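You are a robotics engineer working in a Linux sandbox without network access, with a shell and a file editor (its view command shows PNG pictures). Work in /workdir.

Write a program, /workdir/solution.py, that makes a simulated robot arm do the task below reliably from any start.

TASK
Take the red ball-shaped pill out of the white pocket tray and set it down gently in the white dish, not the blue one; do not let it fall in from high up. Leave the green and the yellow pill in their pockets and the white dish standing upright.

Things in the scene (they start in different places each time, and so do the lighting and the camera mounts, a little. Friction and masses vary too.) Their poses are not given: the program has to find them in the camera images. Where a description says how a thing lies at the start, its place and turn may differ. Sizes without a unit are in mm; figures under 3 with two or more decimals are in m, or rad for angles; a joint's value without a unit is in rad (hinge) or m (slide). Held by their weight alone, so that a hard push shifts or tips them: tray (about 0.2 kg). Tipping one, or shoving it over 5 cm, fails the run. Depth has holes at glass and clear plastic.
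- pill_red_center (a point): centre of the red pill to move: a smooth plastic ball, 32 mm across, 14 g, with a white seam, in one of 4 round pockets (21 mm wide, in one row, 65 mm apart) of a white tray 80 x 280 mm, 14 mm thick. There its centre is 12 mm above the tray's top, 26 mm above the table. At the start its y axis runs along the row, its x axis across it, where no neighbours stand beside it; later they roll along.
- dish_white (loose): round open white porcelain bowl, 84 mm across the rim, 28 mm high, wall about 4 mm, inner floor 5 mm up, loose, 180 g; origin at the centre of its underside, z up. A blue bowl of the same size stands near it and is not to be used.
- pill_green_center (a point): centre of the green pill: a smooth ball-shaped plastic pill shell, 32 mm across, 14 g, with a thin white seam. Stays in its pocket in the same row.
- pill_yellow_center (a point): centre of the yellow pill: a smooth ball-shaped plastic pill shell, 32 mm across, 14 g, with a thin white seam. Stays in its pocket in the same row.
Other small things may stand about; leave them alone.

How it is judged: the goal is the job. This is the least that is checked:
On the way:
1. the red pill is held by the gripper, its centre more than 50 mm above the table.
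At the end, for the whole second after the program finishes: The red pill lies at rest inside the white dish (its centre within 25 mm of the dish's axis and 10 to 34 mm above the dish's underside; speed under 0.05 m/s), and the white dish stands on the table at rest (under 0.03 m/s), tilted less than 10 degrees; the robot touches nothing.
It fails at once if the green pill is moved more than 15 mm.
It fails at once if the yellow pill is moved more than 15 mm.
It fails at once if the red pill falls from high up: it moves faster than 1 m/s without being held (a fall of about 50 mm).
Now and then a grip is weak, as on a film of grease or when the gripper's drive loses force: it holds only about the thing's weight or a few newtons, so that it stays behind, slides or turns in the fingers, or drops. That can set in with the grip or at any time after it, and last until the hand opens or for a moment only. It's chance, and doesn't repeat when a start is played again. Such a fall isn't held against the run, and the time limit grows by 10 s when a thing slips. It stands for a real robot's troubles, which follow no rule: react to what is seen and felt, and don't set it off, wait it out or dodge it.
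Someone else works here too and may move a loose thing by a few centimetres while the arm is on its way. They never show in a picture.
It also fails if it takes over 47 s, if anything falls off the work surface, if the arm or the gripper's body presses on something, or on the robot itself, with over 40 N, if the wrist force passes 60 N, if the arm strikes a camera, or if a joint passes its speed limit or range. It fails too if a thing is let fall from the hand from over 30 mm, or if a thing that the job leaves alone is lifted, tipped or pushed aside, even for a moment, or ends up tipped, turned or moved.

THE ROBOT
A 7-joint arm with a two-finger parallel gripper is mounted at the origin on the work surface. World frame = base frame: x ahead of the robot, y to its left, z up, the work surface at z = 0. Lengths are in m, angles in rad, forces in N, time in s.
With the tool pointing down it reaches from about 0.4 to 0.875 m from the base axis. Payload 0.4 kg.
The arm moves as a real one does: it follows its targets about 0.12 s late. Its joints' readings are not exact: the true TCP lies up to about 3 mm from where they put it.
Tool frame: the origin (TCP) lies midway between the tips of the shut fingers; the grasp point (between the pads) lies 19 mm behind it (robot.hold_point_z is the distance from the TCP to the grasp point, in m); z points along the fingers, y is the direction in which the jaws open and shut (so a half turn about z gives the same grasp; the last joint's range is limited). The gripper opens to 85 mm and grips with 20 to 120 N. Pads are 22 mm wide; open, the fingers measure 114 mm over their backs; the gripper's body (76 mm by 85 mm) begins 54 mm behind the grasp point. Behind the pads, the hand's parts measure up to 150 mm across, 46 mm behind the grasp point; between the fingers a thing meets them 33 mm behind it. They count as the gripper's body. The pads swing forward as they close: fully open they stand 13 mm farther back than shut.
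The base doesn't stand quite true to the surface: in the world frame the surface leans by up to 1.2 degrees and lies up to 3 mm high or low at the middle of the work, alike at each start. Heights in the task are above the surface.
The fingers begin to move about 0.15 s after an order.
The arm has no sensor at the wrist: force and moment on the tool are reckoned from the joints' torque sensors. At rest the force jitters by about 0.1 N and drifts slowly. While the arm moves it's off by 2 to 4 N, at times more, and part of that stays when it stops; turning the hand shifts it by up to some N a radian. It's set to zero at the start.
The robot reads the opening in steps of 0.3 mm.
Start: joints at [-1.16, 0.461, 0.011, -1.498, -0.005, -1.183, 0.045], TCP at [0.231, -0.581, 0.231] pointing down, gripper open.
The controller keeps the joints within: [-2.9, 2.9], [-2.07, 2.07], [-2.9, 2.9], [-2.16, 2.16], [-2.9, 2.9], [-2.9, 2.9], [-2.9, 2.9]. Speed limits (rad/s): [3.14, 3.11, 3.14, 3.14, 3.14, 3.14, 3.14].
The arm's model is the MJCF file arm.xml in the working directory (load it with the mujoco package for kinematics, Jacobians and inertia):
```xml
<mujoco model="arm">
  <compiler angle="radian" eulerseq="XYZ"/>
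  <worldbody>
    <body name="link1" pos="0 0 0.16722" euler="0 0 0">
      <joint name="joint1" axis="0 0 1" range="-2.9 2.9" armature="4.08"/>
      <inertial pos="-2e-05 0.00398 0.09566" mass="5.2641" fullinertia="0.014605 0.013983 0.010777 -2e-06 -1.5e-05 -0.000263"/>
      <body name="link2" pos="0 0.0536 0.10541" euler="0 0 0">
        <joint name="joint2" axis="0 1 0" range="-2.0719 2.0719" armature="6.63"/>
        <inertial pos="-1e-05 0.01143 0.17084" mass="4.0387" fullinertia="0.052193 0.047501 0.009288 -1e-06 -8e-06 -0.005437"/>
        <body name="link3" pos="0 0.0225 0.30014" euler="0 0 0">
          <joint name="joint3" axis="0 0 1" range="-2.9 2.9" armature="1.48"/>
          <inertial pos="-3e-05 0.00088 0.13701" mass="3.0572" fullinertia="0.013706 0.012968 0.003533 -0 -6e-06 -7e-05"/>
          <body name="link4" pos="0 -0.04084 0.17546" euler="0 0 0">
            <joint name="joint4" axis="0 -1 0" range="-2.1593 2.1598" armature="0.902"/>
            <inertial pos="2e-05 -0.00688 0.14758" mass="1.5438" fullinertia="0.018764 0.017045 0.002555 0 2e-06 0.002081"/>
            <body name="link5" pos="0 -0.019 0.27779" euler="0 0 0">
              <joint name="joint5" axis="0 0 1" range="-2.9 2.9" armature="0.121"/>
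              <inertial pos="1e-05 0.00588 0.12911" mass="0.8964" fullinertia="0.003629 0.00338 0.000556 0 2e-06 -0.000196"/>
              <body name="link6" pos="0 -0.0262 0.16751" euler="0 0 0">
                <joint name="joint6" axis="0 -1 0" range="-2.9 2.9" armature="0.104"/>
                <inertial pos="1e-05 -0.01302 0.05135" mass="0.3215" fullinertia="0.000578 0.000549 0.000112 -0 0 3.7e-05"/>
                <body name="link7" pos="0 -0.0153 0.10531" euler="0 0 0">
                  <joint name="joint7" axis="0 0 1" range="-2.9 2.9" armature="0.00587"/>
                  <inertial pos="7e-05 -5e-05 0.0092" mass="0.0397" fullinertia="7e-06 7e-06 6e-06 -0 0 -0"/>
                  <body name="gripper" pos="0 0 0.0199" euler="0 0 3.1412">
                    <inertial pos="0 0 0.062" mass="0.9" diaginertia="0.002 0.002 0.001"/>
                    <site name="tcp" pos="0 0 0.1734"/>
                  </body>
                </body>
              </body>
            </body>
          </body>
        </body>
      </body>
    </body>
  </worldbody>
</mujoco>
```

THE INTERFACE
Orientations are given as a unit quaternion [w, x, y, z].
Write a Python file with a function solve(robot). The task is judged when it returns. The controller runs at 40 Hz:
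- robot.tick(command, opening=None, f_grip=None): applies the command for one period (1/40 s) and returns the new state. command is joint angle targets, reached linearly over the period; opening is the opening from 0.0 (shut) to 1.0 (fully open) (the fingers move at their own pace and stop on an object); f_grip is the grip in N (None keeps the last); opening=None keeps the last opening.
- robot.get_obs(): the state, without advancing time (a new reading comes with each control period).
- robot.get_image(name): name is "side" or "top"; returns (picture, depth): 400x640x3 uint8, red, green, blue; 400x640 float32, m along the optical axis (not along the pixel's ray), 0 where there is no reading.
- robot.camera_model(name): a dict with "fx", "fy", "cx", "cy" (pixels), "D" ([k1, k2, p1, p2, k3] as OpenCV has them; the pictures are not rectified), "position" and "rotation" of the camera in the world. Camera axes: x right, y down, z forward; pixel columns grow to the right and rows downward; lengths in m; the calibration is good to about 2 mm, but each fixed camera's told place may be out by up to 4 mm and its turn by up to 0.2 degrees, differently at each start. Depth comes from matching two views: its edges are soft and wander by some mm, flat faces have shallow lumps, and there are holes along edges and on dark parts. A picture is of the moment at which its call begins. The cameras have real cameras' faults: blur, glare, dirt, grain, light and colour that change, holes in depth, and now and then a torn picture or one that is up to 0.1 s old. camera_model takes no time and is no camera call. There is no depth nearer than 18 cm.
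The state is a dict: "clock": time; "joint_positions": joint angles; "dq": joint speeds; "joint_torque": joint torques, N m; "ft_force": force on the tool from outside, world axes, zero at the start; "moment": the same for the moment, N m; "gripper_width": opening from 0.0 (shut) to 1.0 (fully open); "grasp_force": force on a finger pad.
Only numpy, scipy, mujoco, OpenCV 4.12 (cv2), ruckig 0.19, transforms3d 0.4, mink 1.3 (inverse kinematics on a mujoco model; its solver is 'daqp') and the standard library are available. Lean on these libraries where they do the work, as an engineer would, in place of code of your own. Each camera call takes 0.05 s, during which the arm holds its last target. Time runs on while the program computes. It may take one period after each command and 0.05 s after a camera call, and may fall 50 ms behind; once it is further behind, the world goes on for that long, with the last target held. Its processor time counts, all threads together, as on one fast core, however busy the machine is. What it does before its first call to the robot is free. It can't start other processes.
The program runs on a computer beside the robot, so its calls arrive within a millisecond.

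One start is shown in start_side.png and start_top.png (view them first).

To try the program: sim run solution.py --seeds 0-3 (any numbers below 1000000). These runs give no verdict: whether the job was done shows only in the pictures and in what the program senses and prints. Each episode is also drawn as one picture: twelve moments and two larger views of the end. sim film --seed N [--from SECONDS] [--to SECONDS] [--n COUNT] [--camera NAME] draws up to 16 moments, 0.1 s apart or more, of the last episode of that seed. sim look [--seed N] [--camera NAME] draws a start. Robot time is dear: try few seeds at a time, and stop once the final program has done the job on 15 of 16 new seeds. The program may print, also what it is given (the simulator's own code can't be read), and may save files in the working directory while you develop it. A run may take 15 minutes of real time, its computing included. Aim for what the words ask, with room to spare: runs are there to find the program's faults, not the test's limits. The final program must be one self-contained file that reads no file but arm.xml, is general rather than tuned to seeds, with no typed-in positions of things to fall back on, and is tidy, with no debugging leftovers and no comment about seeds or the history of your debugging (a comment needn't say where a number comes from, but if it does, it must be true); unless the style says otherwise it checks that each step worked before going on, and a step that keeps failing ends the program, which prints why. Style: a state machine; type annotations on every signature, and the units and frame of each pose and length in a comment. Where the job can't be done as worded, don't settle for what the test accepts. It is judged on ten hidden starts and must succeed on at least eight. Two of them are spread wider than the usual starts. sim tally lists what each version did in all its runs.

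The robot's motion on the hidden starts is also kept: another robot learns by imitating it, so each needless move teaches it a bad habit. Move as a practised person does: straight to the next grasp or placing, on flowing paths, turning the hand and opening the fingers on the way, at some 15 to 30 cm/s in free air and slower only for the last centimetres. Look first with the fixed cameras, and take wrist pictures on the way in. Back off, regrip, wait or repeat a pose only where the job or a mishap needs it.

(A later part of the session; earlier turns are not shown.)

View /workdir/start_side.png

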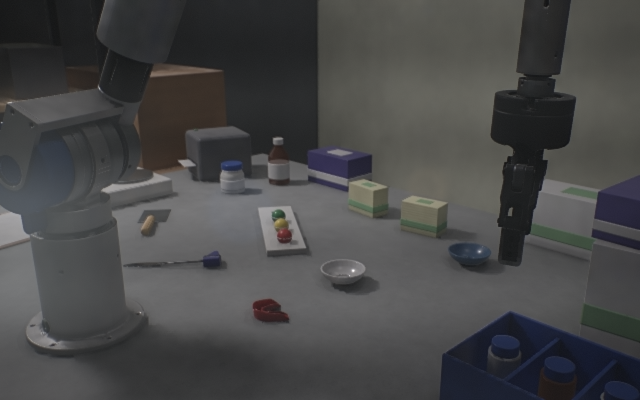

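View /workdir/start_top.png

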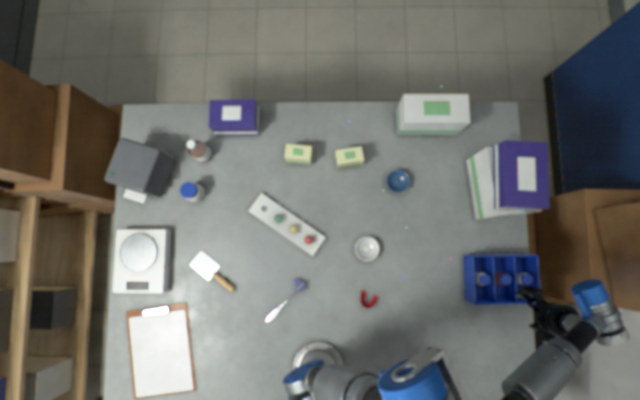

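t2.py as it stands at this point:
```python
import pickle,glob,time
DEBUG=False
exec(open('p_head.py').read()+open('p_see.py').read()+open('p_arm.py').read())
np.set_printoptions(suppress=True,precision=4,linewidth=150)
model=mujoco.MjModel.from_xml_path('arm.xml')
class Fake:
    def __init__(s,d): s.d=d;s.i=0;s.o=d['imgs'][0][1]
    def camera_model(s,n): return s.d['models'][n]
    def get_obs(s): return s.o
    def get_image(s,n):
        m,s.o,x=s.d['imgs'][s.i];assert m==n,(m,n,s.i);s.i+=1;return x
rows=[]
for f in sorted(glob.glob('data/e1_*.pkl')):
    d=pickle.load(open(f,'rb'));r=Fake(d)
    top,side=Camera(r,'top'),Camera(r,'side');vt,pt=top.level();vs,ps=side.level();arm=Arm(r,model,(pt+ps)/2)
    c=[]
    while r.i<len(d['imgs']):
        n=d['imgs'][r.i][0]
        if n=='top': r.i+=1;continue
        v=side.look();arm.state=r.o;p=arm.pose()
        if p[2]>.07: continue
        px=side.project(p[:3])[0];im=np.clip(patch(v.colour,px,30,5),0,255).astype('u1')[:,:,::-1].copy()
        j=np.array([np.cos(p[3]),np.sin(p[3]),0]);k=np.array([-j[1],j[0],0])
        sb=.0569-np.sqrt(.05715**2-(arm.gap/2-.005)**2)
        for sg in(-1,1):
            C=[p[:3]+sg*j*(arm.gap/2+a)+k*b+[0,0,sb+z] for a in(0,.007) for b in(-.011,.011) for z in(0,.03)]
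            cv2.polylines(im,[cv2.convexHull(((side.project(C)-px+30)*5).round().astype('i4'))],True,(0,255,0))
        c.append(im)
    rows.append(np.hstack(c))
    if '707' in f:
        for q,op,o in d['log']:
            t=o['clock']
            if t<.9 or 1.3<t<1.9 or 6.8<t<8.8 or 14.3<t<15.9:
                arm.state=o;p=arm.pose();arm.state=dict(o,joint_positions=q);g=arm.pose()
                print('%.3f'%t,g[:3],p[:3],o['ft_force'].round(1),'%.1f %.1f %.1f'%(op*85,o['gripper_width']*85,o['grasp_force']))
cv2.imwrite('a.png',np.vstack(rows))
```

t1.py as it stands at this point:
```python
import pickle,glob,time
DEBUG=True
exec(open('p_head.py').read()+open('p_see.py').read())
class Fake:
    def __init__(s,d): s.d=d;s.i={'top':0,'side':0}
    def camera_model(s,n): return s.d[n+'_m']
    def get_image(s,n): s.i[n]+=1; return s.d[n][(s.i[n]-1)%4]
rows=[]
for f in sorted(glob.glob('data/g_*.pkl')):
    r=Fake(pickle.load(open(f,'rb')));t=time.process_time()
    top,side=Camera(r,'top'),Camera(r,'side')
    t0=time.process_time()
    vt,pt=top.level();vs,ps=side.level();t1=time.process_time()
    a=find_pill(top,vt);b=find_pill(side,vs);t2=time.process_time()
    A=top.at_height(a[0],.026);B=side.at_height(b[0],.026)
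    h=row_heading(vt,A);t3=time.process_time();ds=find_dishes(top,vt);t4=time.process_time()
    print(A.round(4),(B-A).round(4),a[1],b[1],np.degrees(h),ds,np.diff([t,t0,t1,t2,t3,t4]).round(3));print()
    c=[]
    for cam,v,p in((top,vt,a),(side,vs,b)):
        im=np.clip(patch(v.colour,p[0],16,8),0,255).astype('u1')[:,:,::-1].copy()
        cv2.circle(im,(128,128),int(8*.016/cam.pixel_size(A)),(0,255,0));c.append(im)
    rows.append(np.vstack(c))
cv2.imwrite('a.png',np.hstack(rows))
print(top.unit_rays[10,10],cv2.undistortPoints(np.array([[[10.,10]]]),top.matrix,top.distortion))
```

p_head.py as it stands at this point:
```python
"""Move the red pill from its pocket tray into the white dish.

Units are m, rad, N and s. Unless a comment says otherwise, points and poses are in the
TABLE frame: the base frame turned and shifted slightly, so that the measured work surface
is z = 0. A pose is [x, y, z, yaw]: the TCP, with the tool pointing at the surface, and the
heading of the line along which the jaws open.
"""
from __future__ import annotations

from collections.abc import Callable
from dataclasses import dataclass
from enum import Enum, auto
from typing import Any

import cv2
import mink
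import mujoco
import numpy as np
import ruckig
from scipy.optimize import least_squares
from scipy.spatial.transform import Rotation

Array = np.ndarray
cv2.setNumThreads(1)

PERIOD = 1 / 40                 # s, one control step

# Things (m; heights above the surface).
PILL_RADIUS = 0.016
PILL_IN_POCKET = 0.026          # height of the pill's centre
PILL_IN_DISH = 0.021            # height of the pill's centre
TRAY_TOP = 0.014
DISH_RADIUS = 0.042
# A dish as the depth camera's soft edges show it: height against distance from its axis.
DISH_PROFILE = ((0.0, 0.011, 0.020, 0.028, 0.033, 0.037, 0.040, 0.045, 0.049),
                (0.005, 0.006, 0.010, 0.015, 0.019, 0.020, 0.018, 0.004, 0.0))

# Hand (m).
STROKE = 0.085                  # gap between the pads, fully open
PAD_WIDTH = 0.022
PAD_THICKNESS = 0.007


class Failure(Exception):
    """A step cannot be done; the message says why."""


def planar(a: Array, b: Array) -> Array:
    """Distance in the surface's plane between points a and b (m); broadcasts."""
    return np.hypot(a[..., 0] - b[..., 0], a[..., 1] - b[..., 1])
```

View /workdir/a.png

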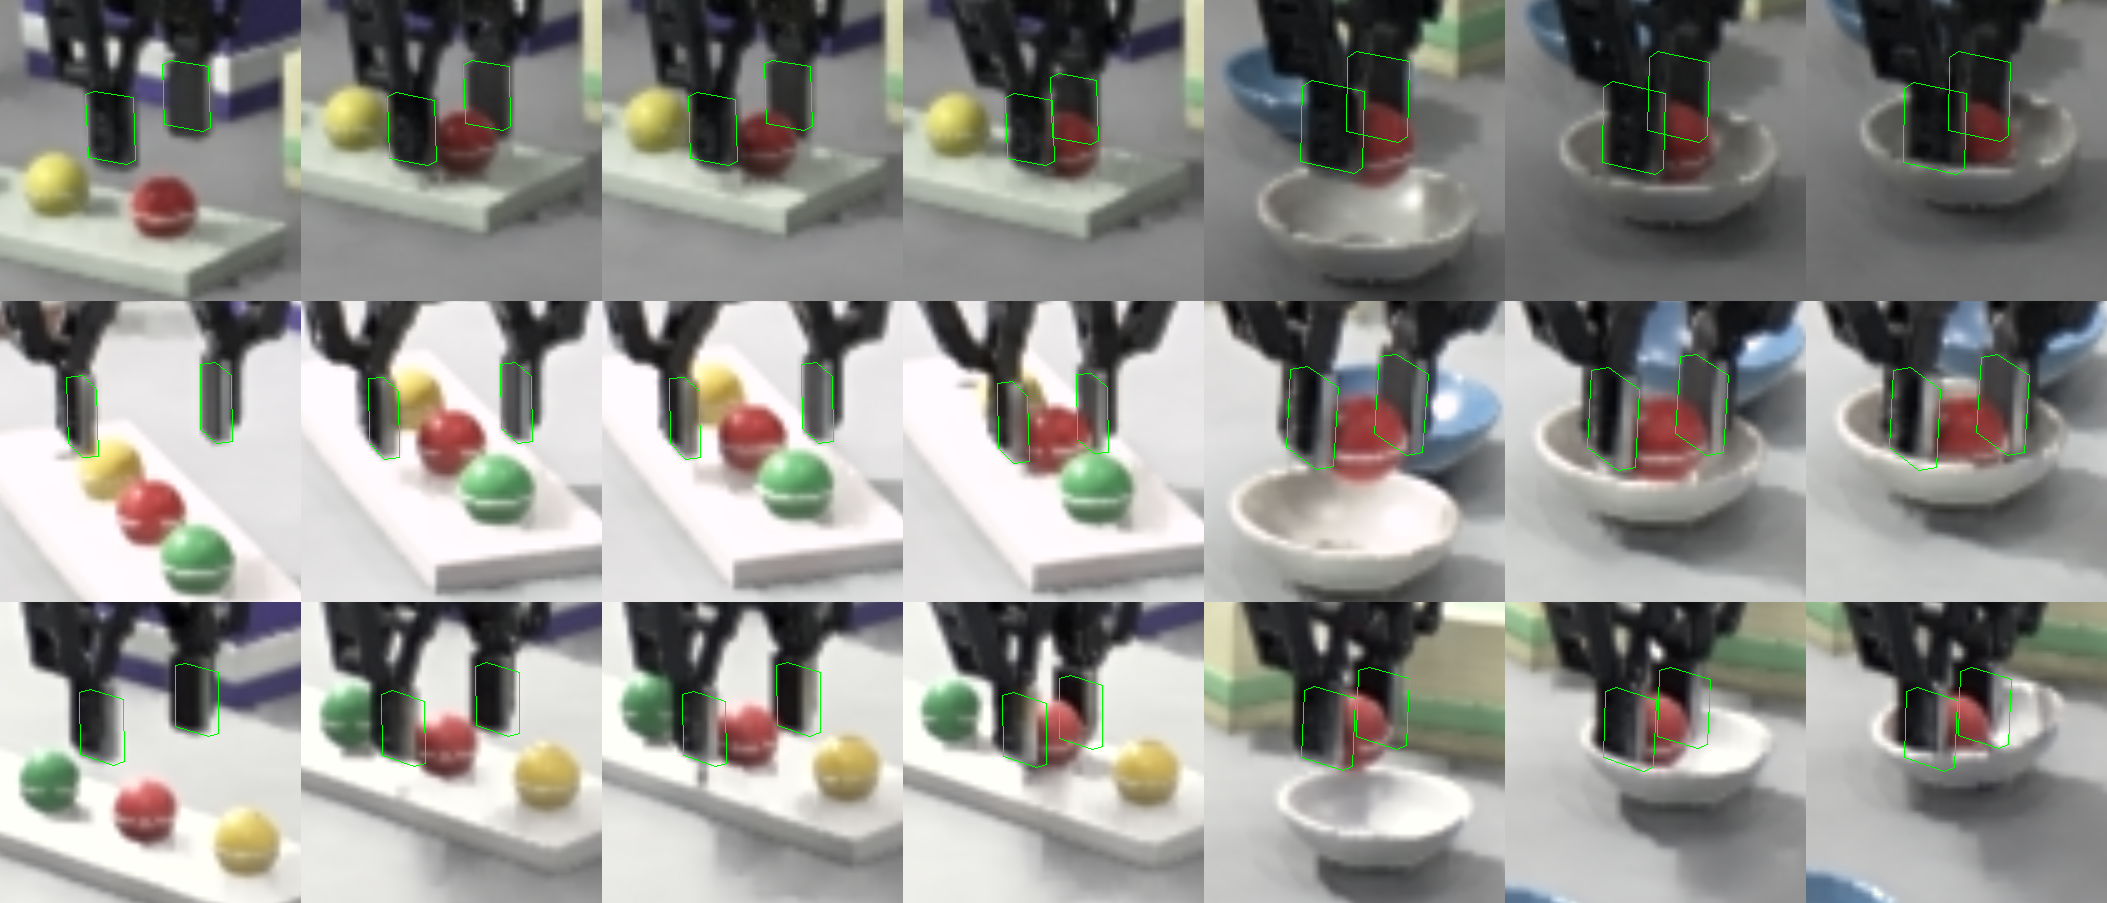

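```bash
cd /workdir; cat > p_see2.py <<'E'
def tip_setback(gap: float) -> float:
    """How far (m) the fingertips stand behind the TCP at a gap (m): they swing on an arc."""
    return 0.013 * (gap / STROKE) ** 2.7


def find_fingers(camera: Camera, view: View, background: View, pose: Array, gap: float) -> Array | None:
    """Shift (m, across the line of sight) from where pose and gap (m) put the fingertips to where they are seen."""
    zoom, half, reach = 3, 34, 7                        # half and reach in pixels
    centre = camera.project(pose[:3])[0]
    now, before = (patch(v.colour, centre, half + reach, zoom).mean(axis=2) + 5 for v in (view, background))
    darkening = np.clip(1 - now / (before * np.percentile(now / before, 65)), 0.0, 0.6).astype(np.float32)

    jaws = np.array([np.cos(pose[3]), np.sin(pose[3]), 0.0])
    axes = np.array([jaws, np.cross([0, 0, 1], jaws), [0, 0, 1]])

    def outline(length: float, margin: float) -> Array:
        canvas = np.zeros((2 * half * zoom + 1,) * 2, np.uint8)
        for side in (-1, 1):
            corners = np.array([[side * out, across, tip_setback(gap) + up]
                                for out in (gap / 2 - margin, gap / 2 + PAD_THICKNESS + margin)
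                                for across in (-PAD_WIDTH / 2 - margin, PAD_WIDTH / 2 + margin)
                                for up in (-margin, length)])
            pixels = (camera.project(pose[:3] + corners @ axes) - centre + half) * zoom
            cv2.fillConvexPoly(canvas, cv2.convexHull(np.int32(pixels * 16)), 255, shift=4)
        return canvas.astype(np.float32) / 255

    pads = outline(0.045, 0.0)
    edges = (cv2.GaussianBlur(pads, (0, 0), 0.6 * zoom) - cv2.GaussianBlur(pads, (0, 0), 1.8 * zoom)) * outline(0.018, 0.007)
    match = cv2.matchTemplate(darkening, edges, cv2.TM_CCORR) / np.maximum(edges, 0).sum()
    _, contrast, _, best = cv2.minMaxLoc(match)
    shift = np.array(best) / zoom - reach
    if DEBUG: print('fingers',contrast,shift)
    if contrast < 0.15 or abs(shift).max() >= reach:
        return None
    return (camera.ray(centre + shift) - camera.ray(centre)) * np.linalg.norm(pose[:3] - camera.position)


def centre_on_rim(camera: Camera, view: View, dish: Array) -> Array:
    """The white dish's centre (m), refined from a guess by its bright outline in a view from above."""
    zoom, half, reach = 4, 16, 3                        # half and reach in pixels
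    rim = dish + [0, 0, DISH_HEIGHT]
    centre = camera.project(rim)[0]
    bright = np.log(patch(view.colour, centre, half + reach, zoom).mean(axis=2) + 5)
    slope = cv2.merge([cv2.Sobel(bright, cv2.CV_32F, 1, 0, ksize=5), cv2.Sobel(bright, cv2.CV_32F, 0, 1, ksize=5)])
    slope /= np.sqrt(np.linalg.norm(slope, axis=2, keepdims=True) + 1e-3)      # shadows must not dominate
    down, across = np.mgrid[-half * zoom:half * zoom + 1, -half * zoom:half * zoom + 1] / zoom
    radius = np.hypot(across, down) + 1e-6
    ring = np.exp(-(radius - DISH_RADIUS / camera.pixel_size(rim)) ** 2) / radius
    match = cv2.matchTemplate(slope, np.float32(np.dstack([-across * ring, -down * ring])), cv2.TM_CCORR)
    pixel = centre + np.array(cv2.minMaxLoc(match)[3]) / zoom - reach
    return camera.at_height(pixel, DISH_HEIGHT) * [1, 1, 0]


def track_dish(view: View, dish: Array) -> Array | None:
    """Centre (m) of the white dish within 6 cm of dish (m), from its upper wall in a view from the side."""
    cell, half, reach = 0.002, 24, 30                   # m; cells; cells
    upper = (view.points[..., 2] > 0.015) & (view.points[..., 2] < 0.031)
    points, colours = view.points[upper], view.colour[upper]
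    points = points[colours[:, 0] > 0.8 * colours[:, 2]]                        # not the blue dish
    borders = (np.arange(-half - reach, half + reach + 2) - 0.5) * cell
    counts = np.histogram2d(points[:, 1] - dish[1], points[:, 0] - dish[0], (borders, borders))[0]
    density = np.sqrt(cv2.GaussianBlur(counts.astype(np.float32), (0, 0), 1.5))
    ring = np.exp(-((np.hypot(*np.mgrid[-half:half + 1, -half:half + 1]) * cell - 0.034) / 0.007) ** 2)
    match = cv2.matchTemplate(density, ring.astype(np.float32), cv2.TM_CCOEFF_NORMED)
    _, likeness, _, best = cv2.minMaxLoc(cv2.resize(match, None, fx=4, fy=4, interpolation=cv2.INTER_CUBIC))
    if DEBUG: print('likeness',likeness)
    if likeness < 0.4:
        return None
    return dish + np.append((np.array(best) - 1.5) / 4 - reach, 0.0) * cell


E
sed -i 's/^DISH_RADIUS = 0.042/DISH_RADIUS = 0.042\nDISH_HEIGHT = 0.028/' p_head.py
cat > t3.py <<'E'
import pickle,glob,time
DEBUG=False
exec(''.join(open(f).read() for f in('p_head.py','p_see.py','p_see2.py','p_arm.py')))
np.set_printoptions(suppress=True,precision=1,linewidth=150)
model=mujoco.MjModel.from_xml_path('arm.xml')
class Fake:
    def __init__(s,d): s.d=d;s.i=0;s.o=d['imgs'][0][1]
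    def camera_model(s,n): return s.d['models'][n]
    def get_obs(s): return s.o
    def get_image(s,n):
        m,s.o,x=s.d['imgs'][s.i];assert m==n,(m,n,s.i);s.i+=1;return x
for f in sorted(glob.glob('data/e1_*.pkl')):
    d=pickle.load(open(f,'rb'));r=Fake(d);DEBUG=False
    top,side=Camera(r,'top'),Camera(r,'side');vt,pt=top.level();vs,ps=side.level();arm=Arm(r,model,(pt+ps)/2)
    A=top.at_height(find_pill(top,vt)[0],.026);B=side.at_height(find_pill(side,vs)[0],.026);P=(A+B)/2
    top.position+=P-A;side.position+=P-B;vt.points+=P-A;vs.points+=P-B
    dish=[c for c,w in find_dishes(top,vt) if w][0];d2=centre_on_rim(top,vt,dish)
    print(f,'rim-depth',(d2-dish)*1e3,'side-rim',(track_dish(vs,d2)-d2)*1e3,'P-used',(P-d['notes']['P'])*1e3)
    side.look();v=side.look();arm.state=r.o;DEBUG=True;t=time.process_time()
    s=find_fingers(side,v,vs,arm.pose(),arm.gap);t1=time.process_time();print('shift',s*1e3,'touch pred',(.014-tip_setback(.054)-s[2])*1e3,d['notes']['touch']*1e3,t1-t)
    print('pill again',(side.at_height(find_pill(side,v)[0],.026)-P)*1e3)
    t=time.process_time();print('dish side',(track_dish(v,d2)-d2)*1e3,time.process_time()-t);DEBUG=False
    v=top.look();dd=[c for c,w in find_dishes(top,v) if w][0];print('dish top',(centre_on_rim(top,v,dd)-d2)*1e3);DEBUG=True
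    for i in range(4): v=side.look();print('dish side',(track_dish(v,d2)-d2)*1e3)
class Fake2:
    def __init__(s,d): s.d=d;s.i={'top':0,'side':0}
    def camera_model(s,n): return s.d[n+'_m']
    def get_image(s,n): s.i[n]+=1; return s.d[n][(s.i[n]-1)%4]
DEBUG=False;c=[]
for f in sorted(glob.glob('data/g_*.pkl')):
    r=Fake2(pickle.load(open(f,'rb')))
    top,side=Camera(r,'top'),Camera(r,'side');vt,pt=top.level();vs,ps=side.level()
    A=top.at_height(find_pill(top,vt)[0],.026);B=side.at_height(find_pill(side,vs)[0],.026);P=(A+B)/2
    top.position+=P-A;side.position+=P-B;vt.points+=P-A;vs.points+=P-B
    dish=[c for c,w in find_dishes(top,vt) if w][0];d2=centre_on_rim(top,vt,dish)
    print('rim-depth',(d2-dish)*1e3,'side-rim',[(track_dish(v,d2)-d2)[:2]*1e3 for v in(vs,side.look(),side.look())])
    im=np.clip(patch(vt.colour,top.project(d2+[0,0,.028])[0],16,8),0,255).astype('u1')[:,:,::-1].copy();cv2.circle(im,(128,128),int(8*.042/top.pixel_size(d2+[0,0,.028])),(0,0,255))
    px=side.project(d2+[0,0,.028])[0];im2=np.clip(patch(vs.colour,px,32,4),0,255).astype('u1')[:,:,::-1].copy()
    t=np.linspace(0,6.283,24)
    for q in side.project(d2+np.c_[.042*np.cos(t),.042*np.sin(t),t*0+.028]): cv2.circle(im2,tuple(((q-px+32)*4).round().astype(int)),1,(0,0,255),-1)
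    c.append(np.vstack([im,im2]))
cv2.imwrite('a.png',np.hstack(c))
E
python t3.py
```

View /workdir/a.png

```text
data/e1_111.pkl rim-depth [-2.6  3.7  0. ] side-rim [-3.2 -3.8  0. ] P-used [ 0.9 -0.3  0. ]
fingers 0.4255952835083008 [-1.3  1.3]
shift [-2.9  1.7 -2.9] touch pred 13.088557747547368 16.053573174516877 0.006878254999999944
side [319. 201.] summit 0.034 peak 0.37 size 0.92 fill 0.88
pill again [-0.9 -1.2  0. ]
likeness 0.8458930253982544
dish side [-2.8 -4.3  0. ] 0.0022063679999999586
dish top [ 0.2 -0.1  0. ]
likeness 0.8535188436508179
dish side [-3.2 -3.3  0. ]
likeness 0.8528227210044861
dish side [-2.8 -3.3  0. ]
likeness 0.8622300624847412
dish side [-3.2 -3.3  0. ]
likeness 0.8057799339294434
dish side [-5.2 -5.3  0. ]
data/e1_707.pkl rim-depth [-1.7  2.7  0. ] side-rim [ 1.7 -1.2  0. ] P-used [-0.2 -0.2  0. ]
fingers 0.3894728720188141 [-0.3 -0.7]
shift [-0.2  0.8  1.4] touch pred 8.77882546944864 12.479245462099989 0.007362344999999992
side [274. 215.] summit 0.035 peak 0.37 size 0.92 fill 0.82
pill again [ 1.   1.9 -0. ]
likeness 0.8492063283920288
dish side [ 1.2 -1.2  0. ] 0.002232658000000054
dish top [-0.4  0.5  0. ]
likeness 0.8824735879898071
dish side [ 2.2 -1.2  0. ]
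likeness 0.844894528388977
dish side [ 1.2 -1.2  0. ]
likeness 0.8497795462608337
dish side [ 2.2 -1.2  0. ]
likeness 0.8071581721305847
dish side [ 0.7 -2.7  0. ]
data/e1_844.pkl rim-depth [-5.5 -0.   0. ] side-rim [0.8 1.3 0. ] P-used [-0.5  0.1  0. ]
fingers 0.45620185136795044 [-0.7 -1. ]
shift [-0.6  1.6  2.2] touch pred 7.954387663420283 10.334199169790187 0.006043644999999875
side [304. 200.] summit 0.035 peak 0.33 size 0.90 fill 0.90
pill again [0.1 0.1 0. ]
likeness 0.7937966585159302
dish side [18.8 -6.8  0. ] 0.0018726279999998763
dish top [16.9 -8.8  0. ]
likeness 0.7870025038719177
dish side [19.2 -7.8  0. ]
likeness 0.8205547332763672
dish side [18.8 -7.3  0. ]
likeness 0.8040226697921753
dish side [18.2 -8.8  0. ]
likeness 0.8152920007705688
dish side [17.2 -8.3  0. ]
rim-depth [0.8 3.5 0. ] side-rim [array([-1.2, -3.3]), array([-1.2, -3.3]), array([-1.2, -4.8])]
rim-depth [-4.6 -0.   0. ] side-rim [array([0.8, 2.8]), array([-0.8,  0.8]), array([0.8, 2.8])]
rim-depth [-4.4  5.6  0. ] side-rim [array([-3.2, -3.8]), array([-3.2, -3.8]), array([-3.2, -4.8])]
rim-depth [-1.7  2.7  0. ] side-rim [array([ 1.2, -3.2]), array([ 0.2, -1.2]), array([ 1.2, -3.2])]
rim-depth [-3.6  3.6  0. ] side-rim [array([ 2.7, -2.7]), array([ 1.7, -3.2]), array([ 2.7, -3.2])]
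rim-depth [-1.7  3.6  0. ] side-rim [array([2.8, 5.3]), array([3.2, 5.8]), array([2.8, 5.3])]
```

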